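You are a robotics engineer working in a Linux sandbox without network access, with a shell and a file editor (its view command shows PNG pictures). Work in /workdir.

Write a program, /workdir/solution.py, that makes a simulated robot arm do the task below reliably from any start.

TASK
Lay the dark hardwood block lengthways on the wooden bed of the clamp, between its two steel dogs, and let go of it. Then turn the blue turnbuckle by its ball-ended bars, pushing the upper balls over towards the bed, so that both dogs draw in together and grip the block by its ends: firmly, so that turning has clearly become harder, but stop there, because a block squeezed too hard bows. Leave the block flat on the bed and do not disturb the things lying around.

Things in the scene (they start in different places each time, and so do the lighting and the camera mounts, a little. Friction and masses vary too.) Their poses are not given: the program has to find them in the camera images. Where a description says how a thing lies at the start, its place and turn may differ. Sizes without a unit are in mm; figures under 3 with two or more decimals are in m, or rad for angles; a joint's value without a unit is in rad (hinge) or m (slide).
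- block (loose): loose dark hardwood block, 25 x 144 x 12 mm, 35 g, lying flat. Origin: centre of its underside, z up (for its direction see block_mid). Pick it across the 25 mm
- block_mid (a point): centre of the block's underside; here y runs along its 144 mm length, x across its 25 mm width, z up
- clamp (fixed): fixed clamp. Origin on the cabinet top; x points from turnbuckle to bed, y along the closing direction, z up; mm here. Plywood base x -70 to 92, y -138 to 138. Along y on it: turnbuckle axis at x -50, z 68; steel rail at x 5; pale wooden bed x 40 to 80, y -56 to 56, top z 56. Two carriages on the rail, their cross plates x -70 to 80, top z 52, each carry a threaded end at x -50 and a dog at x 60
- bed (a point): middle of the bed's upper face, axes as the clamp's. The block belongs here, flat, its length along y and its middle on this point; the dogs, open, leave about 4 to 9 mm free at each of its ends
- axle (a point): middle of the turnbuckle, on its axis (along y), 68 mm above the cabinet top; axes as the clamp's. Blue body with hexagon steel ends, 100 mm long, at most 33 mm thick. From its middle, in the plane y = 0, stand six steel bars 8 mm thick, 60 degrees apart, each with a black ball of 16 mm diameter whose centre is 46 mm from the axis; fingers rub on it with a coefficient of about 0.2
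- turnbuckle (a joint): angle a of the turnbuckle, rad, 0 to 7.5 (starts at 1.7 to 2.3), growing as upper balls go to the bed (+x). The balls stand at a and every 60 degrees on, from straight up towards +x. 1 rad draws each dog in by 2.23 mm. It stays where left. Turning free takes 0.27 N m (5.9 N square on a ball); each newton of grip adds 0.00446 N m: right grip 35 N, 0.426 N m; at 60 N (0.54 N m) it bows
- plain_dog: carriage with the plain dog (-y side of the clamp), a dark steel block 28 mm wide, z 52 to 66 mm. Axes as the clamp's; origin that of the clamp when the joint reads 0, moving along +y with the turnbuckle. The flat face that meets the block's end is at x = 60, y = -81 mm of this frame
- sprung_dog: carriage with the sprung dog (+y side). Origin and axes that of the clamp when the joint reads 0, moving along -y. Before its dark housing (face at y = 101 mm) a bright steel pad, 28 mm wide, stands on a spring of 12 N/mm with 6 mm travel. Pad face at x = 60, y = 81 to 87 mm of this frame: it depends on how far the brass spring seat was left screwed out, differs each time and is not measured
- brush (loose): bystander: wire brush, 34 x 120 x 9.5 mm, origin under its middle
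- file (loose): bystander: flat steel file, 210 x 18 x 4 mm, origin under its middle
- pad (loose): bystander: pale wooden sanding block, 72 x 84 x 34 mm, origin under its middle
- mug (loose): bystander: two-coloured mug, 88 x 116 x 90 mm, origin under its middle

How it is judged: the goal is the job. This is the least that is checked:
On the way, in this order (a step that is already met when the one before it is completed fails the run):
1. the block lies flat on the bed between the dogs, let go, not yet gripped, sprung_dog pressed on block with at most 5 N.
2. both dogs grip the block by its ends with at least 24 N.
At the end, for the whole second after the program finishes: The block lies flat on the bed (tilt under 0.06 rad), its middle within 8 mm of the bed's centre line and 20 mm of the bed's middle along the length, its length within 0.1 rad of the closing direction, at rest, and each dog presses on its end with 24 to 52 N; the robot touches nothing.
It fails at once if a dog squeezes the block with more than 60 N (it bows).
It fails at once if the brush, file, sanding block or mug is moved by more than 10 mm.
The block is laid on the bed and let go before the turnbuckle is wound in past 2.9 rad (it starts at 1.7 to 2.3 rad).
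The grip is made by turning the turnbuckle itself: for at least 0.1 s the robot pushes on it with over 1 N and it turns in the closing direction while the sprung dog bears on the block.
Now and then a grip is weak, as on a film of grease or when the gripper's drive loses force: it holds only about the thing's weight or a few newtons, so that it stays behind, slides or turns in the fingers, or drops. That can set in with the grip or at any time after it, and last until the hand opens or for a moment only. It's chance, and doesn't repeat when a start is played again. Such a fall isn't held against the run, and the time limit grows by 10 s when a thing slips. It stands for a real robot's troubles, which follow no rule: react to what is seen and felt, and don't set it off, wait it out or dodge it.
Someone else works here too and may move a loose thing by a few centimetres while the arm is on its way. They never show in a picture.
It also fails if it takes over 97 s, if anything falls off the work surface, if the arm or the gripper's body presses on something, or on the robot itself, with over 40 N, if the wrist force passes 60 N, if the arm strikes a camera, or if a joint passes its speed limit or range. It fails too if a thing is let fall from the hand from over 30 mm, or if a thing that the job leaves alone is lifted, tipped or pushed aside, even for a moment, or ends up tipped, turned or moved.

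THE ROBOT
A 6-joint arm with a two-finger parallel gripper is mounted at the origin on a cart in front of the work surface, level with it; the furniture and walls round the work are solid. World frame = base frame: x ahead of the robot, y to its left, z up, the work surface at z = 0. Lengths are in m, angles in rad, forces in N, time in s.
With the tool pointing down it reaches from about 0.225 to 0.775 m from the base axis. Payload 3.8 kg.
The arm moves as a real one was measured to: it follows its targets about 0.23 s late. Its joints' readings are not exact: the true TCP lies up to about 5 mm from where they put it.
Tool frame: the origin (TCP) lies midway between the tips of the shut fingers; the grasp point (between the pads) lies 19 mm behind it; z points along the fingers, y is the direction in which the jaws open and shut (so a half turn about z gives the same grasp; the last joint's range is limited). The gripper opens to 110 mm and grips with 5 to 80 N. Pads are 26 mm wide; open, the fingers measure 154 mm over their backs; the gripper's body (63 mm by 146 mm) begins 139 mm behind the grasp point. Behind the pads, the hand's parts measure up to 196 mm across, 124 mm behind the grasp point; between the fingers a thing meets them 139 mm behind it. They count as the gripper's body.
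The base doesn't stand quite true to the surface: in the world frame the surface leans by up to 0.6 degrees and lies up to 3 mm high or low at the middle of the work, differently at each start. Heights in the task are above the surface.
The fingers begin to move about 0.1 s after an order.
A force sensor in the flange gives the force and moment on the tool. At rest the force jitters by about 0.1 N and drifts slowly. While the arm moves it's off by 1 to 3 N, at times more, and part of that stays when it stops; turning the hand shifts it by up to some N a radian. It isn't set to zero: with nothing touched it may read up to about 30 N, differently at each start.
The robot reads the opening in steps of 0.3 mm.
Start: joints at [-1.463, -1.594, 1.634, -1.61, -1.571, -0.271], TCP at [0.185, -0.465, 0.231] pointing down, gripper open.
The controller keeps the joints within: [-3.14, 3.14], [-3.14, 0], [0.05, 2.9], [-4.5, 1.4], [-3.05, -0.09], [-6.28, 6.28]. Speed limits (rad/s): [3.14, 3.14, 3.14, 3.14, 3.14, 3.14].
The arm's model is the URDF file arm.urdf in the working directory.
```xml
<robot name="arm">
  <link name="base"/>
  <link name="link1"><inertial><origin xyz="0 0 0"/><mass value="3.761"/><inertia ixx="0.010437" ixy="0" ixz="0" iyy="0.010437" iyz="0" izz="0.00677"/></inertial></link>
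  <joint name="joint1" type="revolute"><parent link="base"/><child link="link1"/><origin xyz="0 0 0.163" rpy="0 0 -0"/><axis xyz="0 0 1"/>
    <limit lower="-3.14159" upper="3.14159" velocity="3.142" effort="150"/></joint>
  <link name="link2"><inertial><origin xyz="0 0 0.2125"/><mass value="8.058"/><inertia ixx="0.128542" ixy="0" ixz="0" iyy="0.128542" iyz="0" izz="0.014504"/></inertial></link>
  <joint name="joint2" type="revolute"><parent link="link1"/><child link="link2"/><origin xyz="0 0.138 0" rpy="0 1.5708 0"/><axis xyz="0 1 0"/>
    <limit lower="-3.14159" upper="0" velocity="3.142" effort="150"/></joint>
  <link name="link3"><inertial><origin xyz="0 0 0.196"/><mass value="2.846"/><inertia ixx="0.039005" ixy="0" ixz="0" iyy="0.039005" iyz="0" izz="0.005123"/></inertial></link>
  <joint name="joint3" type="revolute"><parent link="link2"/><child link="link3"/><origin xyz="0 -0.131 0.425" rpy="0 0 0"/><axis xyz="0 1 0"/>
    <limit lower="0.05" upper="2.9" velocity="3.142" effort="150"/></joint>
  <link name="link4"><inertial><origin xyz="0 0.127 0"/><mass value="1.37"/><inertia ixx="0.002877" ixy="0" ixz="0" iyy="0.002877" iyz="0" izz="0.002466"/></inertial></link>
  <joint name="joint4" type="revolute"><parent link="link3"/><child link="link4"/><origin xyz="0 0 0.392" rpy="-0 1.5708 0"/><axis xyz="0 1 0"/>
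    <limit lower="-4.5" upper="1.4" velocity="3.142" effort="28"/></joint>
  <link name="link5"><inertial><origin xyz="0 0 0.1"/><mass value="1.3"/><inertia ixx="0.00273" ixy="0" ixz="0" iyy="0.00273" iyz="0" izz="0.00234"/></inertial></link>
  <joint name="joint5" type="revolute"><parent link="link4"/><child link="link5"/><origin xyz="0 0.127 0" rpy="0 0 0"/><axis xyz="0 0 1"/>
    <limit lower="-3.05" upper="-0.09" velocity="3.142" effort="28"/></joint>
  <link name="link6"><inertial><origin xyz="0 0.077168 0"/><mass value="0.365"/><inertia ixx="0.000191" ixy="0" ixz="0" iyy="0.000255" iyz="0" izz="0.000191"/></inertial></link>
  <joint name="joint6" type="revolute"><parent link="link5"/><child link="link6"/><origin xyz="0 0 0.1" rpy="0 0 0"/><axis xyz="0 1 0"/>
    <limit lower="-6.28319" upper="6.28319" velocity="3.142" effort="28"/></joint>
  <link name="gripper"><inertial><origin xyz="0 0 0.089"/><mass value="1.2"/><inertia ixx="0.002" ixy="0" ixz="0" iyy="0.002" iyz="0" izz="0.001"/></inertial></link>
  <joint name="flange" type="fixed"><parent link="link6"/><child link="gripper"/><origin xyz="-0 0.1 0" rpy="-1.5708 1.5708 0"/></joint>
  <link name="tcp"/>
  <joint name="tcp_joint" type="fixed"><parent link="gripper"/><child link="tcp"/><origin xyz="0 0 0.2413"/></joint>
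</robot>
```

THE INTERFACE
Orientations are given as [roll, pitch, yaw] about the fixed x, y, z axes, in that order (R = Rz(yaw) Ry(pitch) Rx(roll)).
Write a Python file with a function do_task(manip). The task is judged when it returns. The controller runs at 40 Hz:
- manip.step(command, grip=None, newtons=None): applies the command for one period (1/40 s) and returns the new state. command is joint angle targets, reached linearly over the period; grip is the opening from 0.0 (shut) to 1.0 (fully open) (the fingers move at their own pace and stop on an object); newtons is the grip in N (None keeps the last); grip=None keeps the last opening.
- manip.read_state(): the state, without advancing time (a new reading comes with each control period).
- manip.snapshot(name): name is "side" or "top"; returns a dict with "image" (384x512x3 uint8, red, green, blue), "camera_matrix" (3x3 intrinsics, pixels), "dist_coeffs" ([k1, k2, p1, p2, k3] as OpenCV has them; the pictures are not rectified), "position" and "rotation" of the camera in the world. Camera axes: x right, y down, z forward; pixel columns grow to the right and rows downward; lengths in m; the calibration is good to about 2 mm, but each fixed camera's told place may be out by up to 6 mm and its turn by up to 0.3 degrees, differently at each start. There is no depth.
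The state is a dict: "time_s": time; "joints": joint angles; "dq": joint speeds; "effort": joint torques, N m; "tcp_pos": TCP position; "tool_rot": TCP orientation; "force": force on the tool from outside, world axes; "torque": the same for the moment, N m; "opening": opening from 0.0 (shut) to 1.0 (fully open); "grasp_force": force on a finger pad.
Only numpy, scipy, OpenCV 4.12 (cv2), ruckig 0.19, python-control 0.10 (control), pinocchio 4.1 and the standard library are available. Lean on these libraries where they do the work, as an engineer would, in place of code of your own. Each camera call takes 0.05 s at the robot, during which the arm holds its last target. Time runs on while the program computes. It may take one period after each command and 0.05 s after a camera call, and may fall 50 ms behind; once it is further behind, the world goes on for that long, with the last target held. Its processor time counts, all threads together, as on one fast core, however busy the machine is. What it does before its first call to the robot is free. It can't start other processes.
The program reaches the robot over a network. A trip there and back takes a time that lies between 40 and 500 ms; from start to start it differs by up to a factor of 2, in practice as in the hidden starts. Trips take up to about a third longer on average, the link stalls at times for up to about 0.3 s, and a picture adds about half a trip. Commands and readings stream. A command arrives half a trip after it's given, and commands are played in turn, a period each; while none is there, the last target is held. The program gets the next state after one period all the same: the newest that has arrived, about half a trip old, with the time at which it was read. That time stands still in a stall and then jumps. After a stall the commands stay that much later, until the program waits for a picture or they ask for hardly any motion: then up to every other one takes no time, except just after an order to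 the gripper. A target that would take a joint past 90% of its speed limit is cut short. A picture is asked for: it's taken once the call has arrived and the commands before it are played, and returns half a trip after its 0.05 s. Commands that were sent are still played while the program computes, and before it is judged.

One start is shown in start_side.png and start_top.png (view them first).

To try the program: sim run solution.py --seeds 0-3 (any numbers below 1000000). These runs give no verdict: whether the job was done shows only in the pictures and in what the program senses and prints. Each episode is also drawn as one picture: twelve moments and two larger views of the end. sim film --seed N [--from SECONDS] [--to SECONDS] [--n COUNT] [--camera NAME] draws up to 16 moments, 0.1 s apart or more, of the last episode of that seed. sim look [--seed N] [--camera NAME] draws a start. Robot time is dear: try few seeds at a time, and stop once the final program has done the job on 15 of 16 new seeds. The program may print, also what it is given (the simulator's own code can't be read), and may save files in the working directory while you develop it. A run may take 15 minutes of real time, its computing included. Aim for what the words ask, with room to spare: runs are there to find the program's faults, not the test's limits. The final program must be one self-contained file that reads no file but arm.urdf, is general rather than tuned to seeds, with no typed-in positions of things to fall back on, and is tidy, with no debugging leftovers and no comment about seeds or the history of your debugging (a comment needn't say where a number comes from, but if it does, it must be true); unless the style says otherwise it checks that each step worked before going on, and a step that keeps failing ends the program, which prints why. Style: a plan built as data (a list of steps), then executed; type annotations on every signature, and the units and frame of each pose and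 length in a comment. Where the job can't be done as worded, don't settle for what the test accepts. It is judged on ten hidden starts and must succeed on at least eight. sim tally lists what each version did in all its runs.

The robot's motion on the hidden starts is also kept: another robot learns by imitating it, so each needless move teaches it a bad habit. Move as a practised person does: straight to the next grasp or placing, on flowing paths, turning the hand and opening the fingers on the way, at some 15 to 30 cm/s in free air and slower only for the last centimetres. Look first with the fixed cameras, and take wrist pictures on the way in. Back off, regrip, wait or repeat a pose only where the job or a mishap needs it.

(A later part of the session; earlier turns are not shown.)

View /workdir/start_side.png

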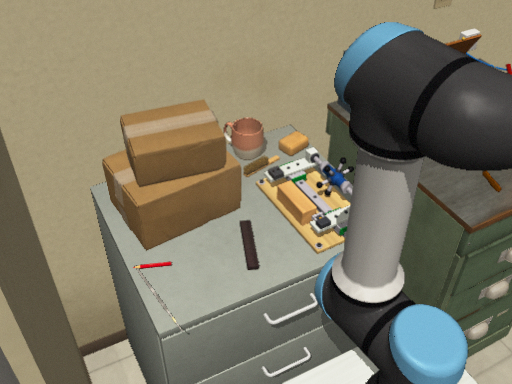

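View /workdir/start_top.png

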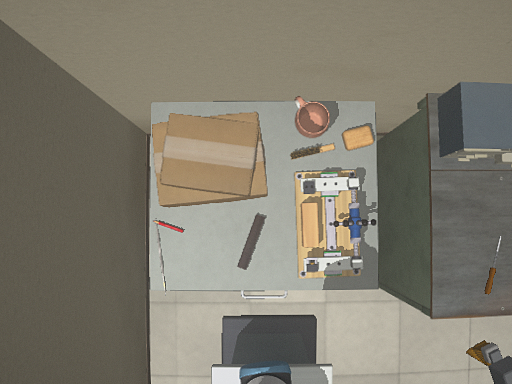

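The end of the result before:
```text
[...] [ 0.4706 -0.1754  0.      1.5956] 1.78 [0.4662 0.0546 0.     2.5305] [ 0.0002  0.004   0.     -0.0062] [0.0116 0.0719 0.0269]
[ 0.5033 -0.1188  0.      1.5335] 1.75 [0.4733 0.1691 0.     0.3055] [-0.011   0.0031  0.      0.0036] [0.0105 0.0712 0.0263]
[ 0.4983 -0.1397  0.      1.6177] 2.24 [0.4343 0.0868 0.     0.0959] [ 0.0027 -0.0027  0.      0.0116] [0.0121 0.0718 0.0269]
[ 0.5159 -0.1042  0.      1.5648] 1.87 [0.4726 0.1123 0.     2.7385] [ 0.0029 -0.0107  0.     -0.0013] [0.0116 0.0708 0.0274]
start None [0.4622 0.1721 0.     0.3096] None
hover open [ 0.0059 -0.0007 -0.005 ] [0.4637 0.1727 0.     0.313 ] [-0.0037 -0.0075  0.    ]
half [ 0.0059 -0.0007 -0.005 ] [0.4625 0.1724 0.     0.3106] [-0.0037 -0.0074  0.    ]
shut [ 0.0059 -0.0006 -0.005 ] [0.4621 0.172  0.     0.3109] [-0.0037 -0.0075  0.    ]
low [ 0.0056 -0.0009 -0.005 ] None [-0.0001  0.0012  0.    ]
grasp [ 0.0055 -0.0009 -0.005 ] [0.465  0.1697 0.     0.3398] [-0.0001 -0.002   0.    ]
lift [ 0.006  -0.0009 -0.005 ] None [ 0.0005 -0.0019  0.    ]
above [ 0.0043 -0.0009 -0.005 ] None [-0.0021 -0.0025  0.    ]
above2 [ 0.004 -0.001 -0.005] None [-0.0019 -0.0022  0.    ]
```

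```bash
cd /workdir; python mkdev.py; sim run dev.py --seeds 0-1
cat > pp.py <<'E'
import pickle,sys,numpy as np,matplotlib.pyplot as plt,solution as S
fs=sys.argv[1:];f,ax=plt.subplots(3,len(fs),figsize=(19,13),squeeze=False)
for i,fn in enumerate(fs):
    log,pics,j=pickle.load(open(f'data/{fn}.pkl','rb'));L=[l for l in log if l['tag'] in('tighten','withdraw')]
    g=lambda k:np.array([l[k] for l in L]);t=g('time_s')
    W=[]
    for l in L:
        R=S.pin.rpy.rpyToMatrix(l['tool_rot']);W.append((np.array([l['force'],l['torque']])@R-l['zero'])@R.T@S.turn(j['clamp'][3]))
    W=np.array(W);P=S.into_frame(j['clamp'],g('tcp_pos')-j['offset'])
    ax[0,i].plot(t,P*1e3-[5,0,68]);ax[1,i].plot(t,-W[:,0,0],t,W[:,0,2],t,W[:,1,1]/.233,t,g('grasp_force'));ax[1,i].legend(['-Fx','Fz','M/l','pad'])
    ax[2,i].plot(*np.array(j['efforts']).T,'.')
for a in ax.flat:a.grid()
plt.tight_layout();plt.savefig('b.png')
E
python pp.py $(ls -t data | head -2 | sed s/.pkl//)
```

View /workdir/b.png

```text
seed 0: ran (33.38 s, 0.07 s of it while the program computed)
  peaks (forces smoothed over 0.04 s; joint_speed as a share of its limit): {'wrist_N': 31.33, 'joint_speed': 0.41}
  printed:
      0.0 survey off [0. 0. 0.] ovh 0.0 clamp [ 0.503 -0.119  0.     1.533] a 1.75 blk [0.473 0.169 0.    0.306] [-0.011   0.0031  0.      0.003 ]
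      3.7 approach block off [-5.9  1.5  0. ] ovh 0.0
      6.7 grasp block off [-5.9  1.5  5.3] ovh 0.0
       end [-0.3 -0.8  0. ]
      8.9 carry block off [-4.   2.3  5.3] ovh 0.3
      11.9 lay block off [-4.   2.3  3.7] ovh 0.3
       end [-1.4 -0.2  0. ]
      13.6 approach turnbuckle off [-4.   2.3  3.7] ovh 0.3
    turnbuckle at 2.43 rad, grip 0 N
    turnbuckle at 3.48 rad, grip 0 N
    turnbuckle at 4.52 rad, grip 0 N
    turnbuckle at 5.06 rad, grip 48 N
       end [-1.3 -0.2  0. ]
      31.8 withdraw off [-4.   2.3  3.7] ovh 0.3
    done
    r5281271
seed 1: ran (36.92 s, 0.08 s of it while the program computed)
  peaks (forces smoothed over 0.04 s; joint_speed as a share of its limit): {'wrist_N': 29.43, 'joint_speed': 0.39}
  printed:
      0.0 survey off [0. 0. 0.] ovh 0.0 clamp [ 0.516 -0.104  0.     1.565] a 1.87 blk [0.473 0.112 0.    2.737] [ 0.0029 -0.0107  0.     -0.0016]
      3.5 approach block off [ 1.6 -3.2  0. ] ovh 0.0
      6.8 grasp block off [ 1.6 -3.2  2.6] ovh 0.0
       end [0.4 2.7 0. ]
      8.7 carry block off [ 2.8 -5.9  2.6] ovh -0.4
      11.5 lay block off [ 2.8 -5.9  2.3] ovh -0.4
       end [-1.3 -0.2  0. ]
      13.2 approach turnbuckle off [ 2.8 -5.9  2.3] ovh -0.4
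    turnbuckle at 2.43 rad, grip 0 N
    turnbuckle at 3.48 rad, grip 0 N
    turnbuckle at 4.52 rad, grip 0 N
    turnbuckle at 5.57 rad, grip 0 N
    turnbuckle at 5.99 rad, grip 50 N
       end [-3.8 -0.1  0. ]
      35.4 withdraw off [ 2.8 -5.9  2.3] ovh -0.4
    done
    r5390720
seed 0 drawn, picture: /workdir/pics/film_10_0.png
seed 1 drawn, picture: /workdir/pics/film_10_1.png
2 run
```

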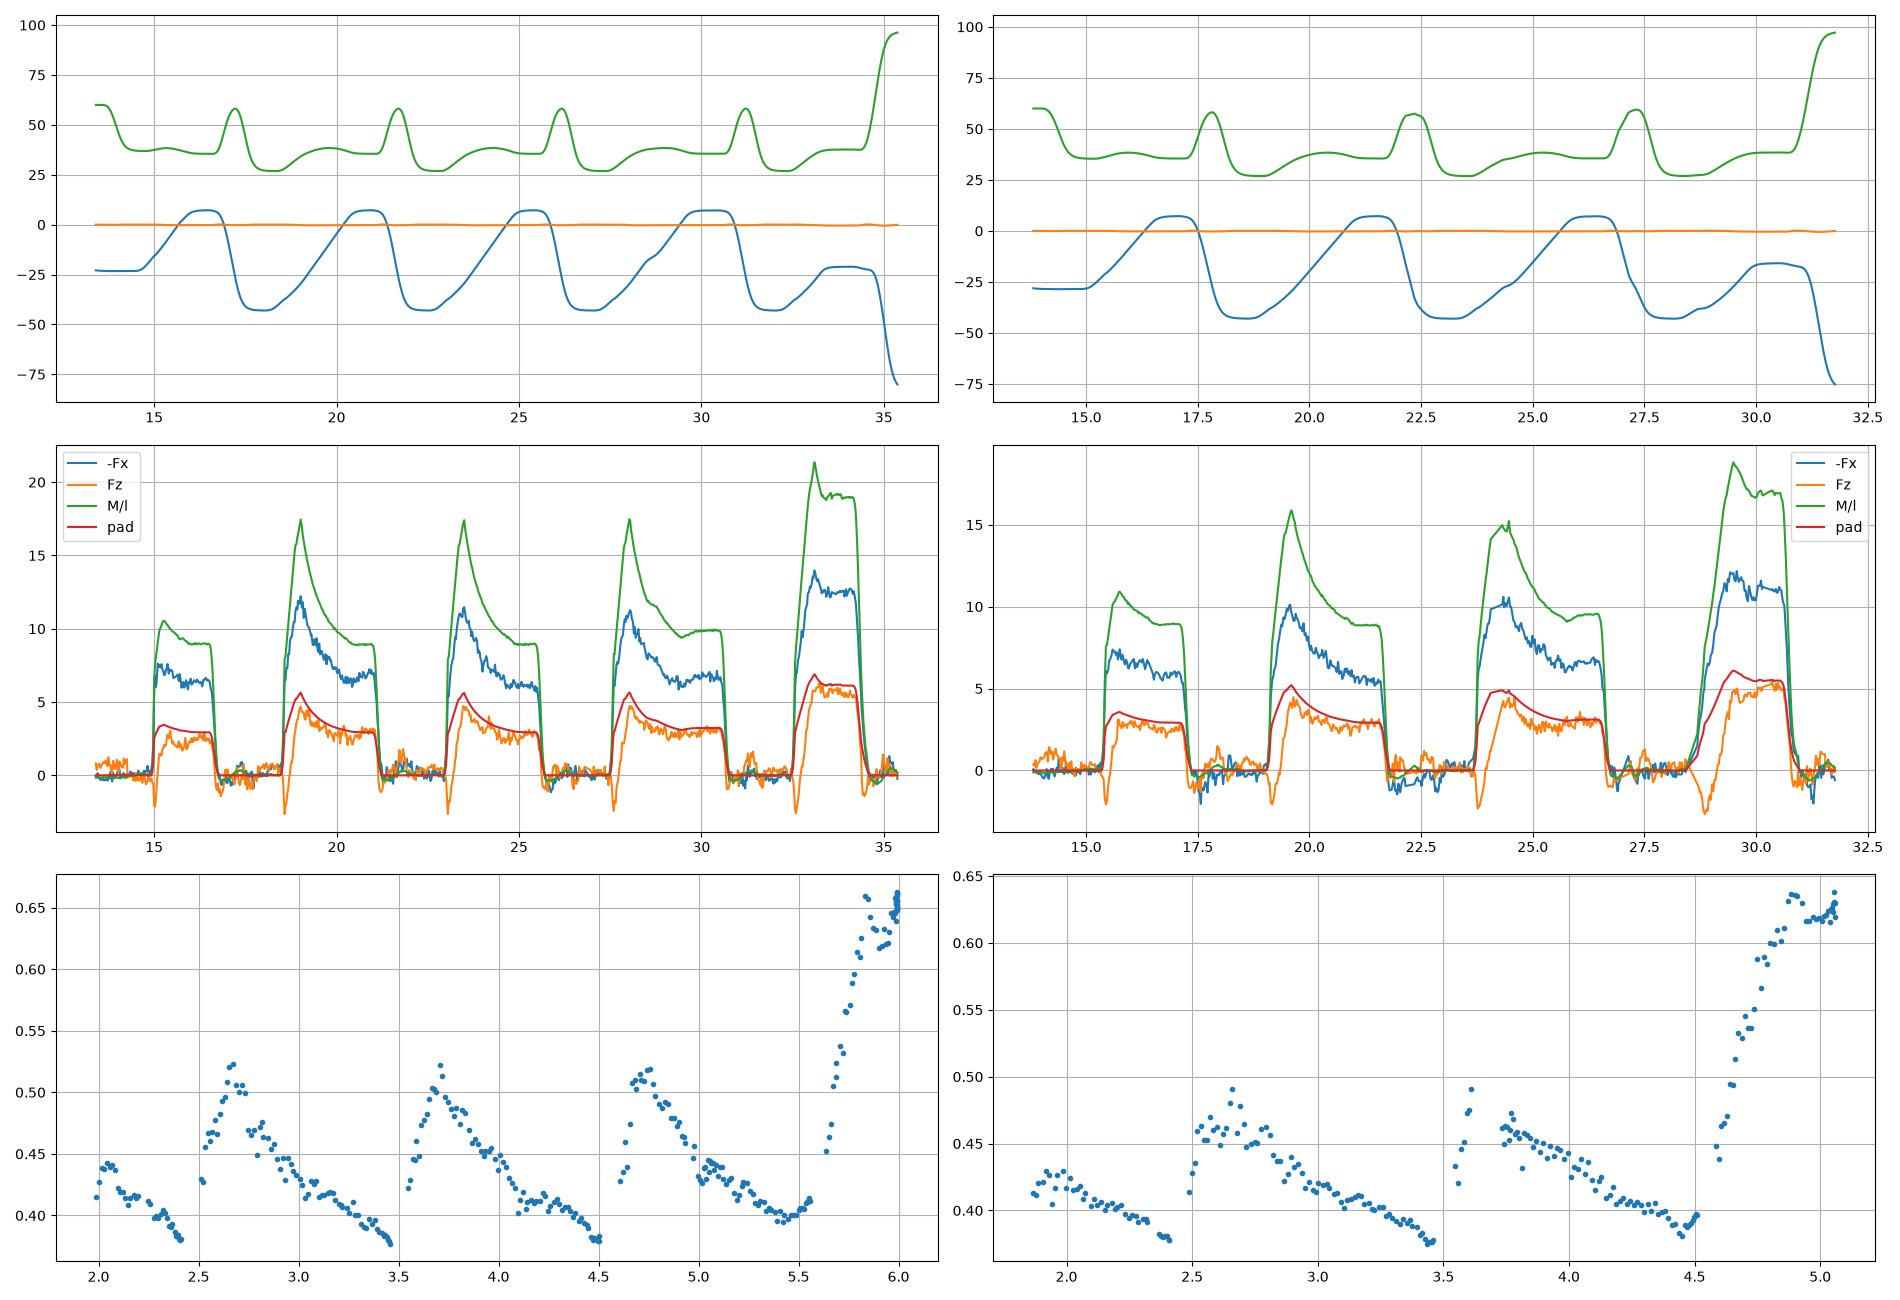

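```bash
cd /workdir; cat > pq.py <<'E'
import pickle,sys,numpy as np,matplotlib.pyplot as plt,solution as S
fs=sys.argv[1:];f,ax=plt.subplots(3,len(fs),figsize=(19,13),squeeze=False)
for i,fn in enumerate(fs):
    log,pics,j=pickle.load(open(f'data/{fn}.pkl','rb'));L=[l for l in log if l['tag'] in('tighten',)]
    g=lambda k:np.array([l[k] for l in L]);t=g('time_s')
    W=[]
    for l in L:
        R=S.pin.rpy.rpyToMatrix(l['tool_rot']);W.append((np.array([l['force'],l['torque']])@R-l['zero'])@R.T@S.turn(j['clamp'][3]))
    W=np.array(W);P=S.into_frame(j['clamp'],g('tcp_pos')-j['offset']);N=2*g('grasp_force');k=N>2
    pad=P[:,0]-.005;lean=np.arcsin(np.clip((pad+.008)/.046,-1,1));a=lean+np.pi/3*(1+np.cumsum(np.diff(k*1,prepend=0)>0))
    print(np.linalg.lstsq(np.c_[N,W[:,0,2]][k],W[k,1,1],rcond=None)[0],np.polyfit(N[k],-W[k,0,0],1),g('opening').min(),g('opening').max())
    T=(W[:,1,1]-N*.333)/.055
    for TT in(W[:,0,2],T):ax[0,i].plot(a[k],(N*.046*np.cos(lean)+TT*pad)[k],'.');ax[1,i].plot(a[k],(TT/N)[k],'.')
    ax[0,i].set_ylim(.2,.55)
    L=[l for l in log if l['tag'] in('grasp block','lay block','carry block')];t=g('time_s')
    ax[2,i].plot(t,g('force')-g('force')[0],t,g('grasp_force'),t,g('tcp_pos')[:,2]*500,t,g('cmd')[:,2]*500,t,g('opening')*110)
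for a in ax.flat:a.grid()
plt.tight_layout();plt.savefig('b.png')
E
python pq.py r5281271 r5390720
```

View /workdir/b.png

View /workdir/pics/film_10_0.png

```text
[0.33678934 0.04576776] [0.99739875 0.10133712] 1.000524886877828 1.000524886877828
[0.33674467 0.04683322] [0.97842993 0.51183531] 1.000524886877828 1.000524886877828
/workdir/pq.py:13: RuntimeWarning: divide by zero encountered in divide
  for TT in(W[:,0,2],T):ax[0,i].plot(a[k],(N*.046*np.cos(lean)+TT*pad)[k],'.');ax[1,i].plot(a[k],(TT/N)[k],'.')
```

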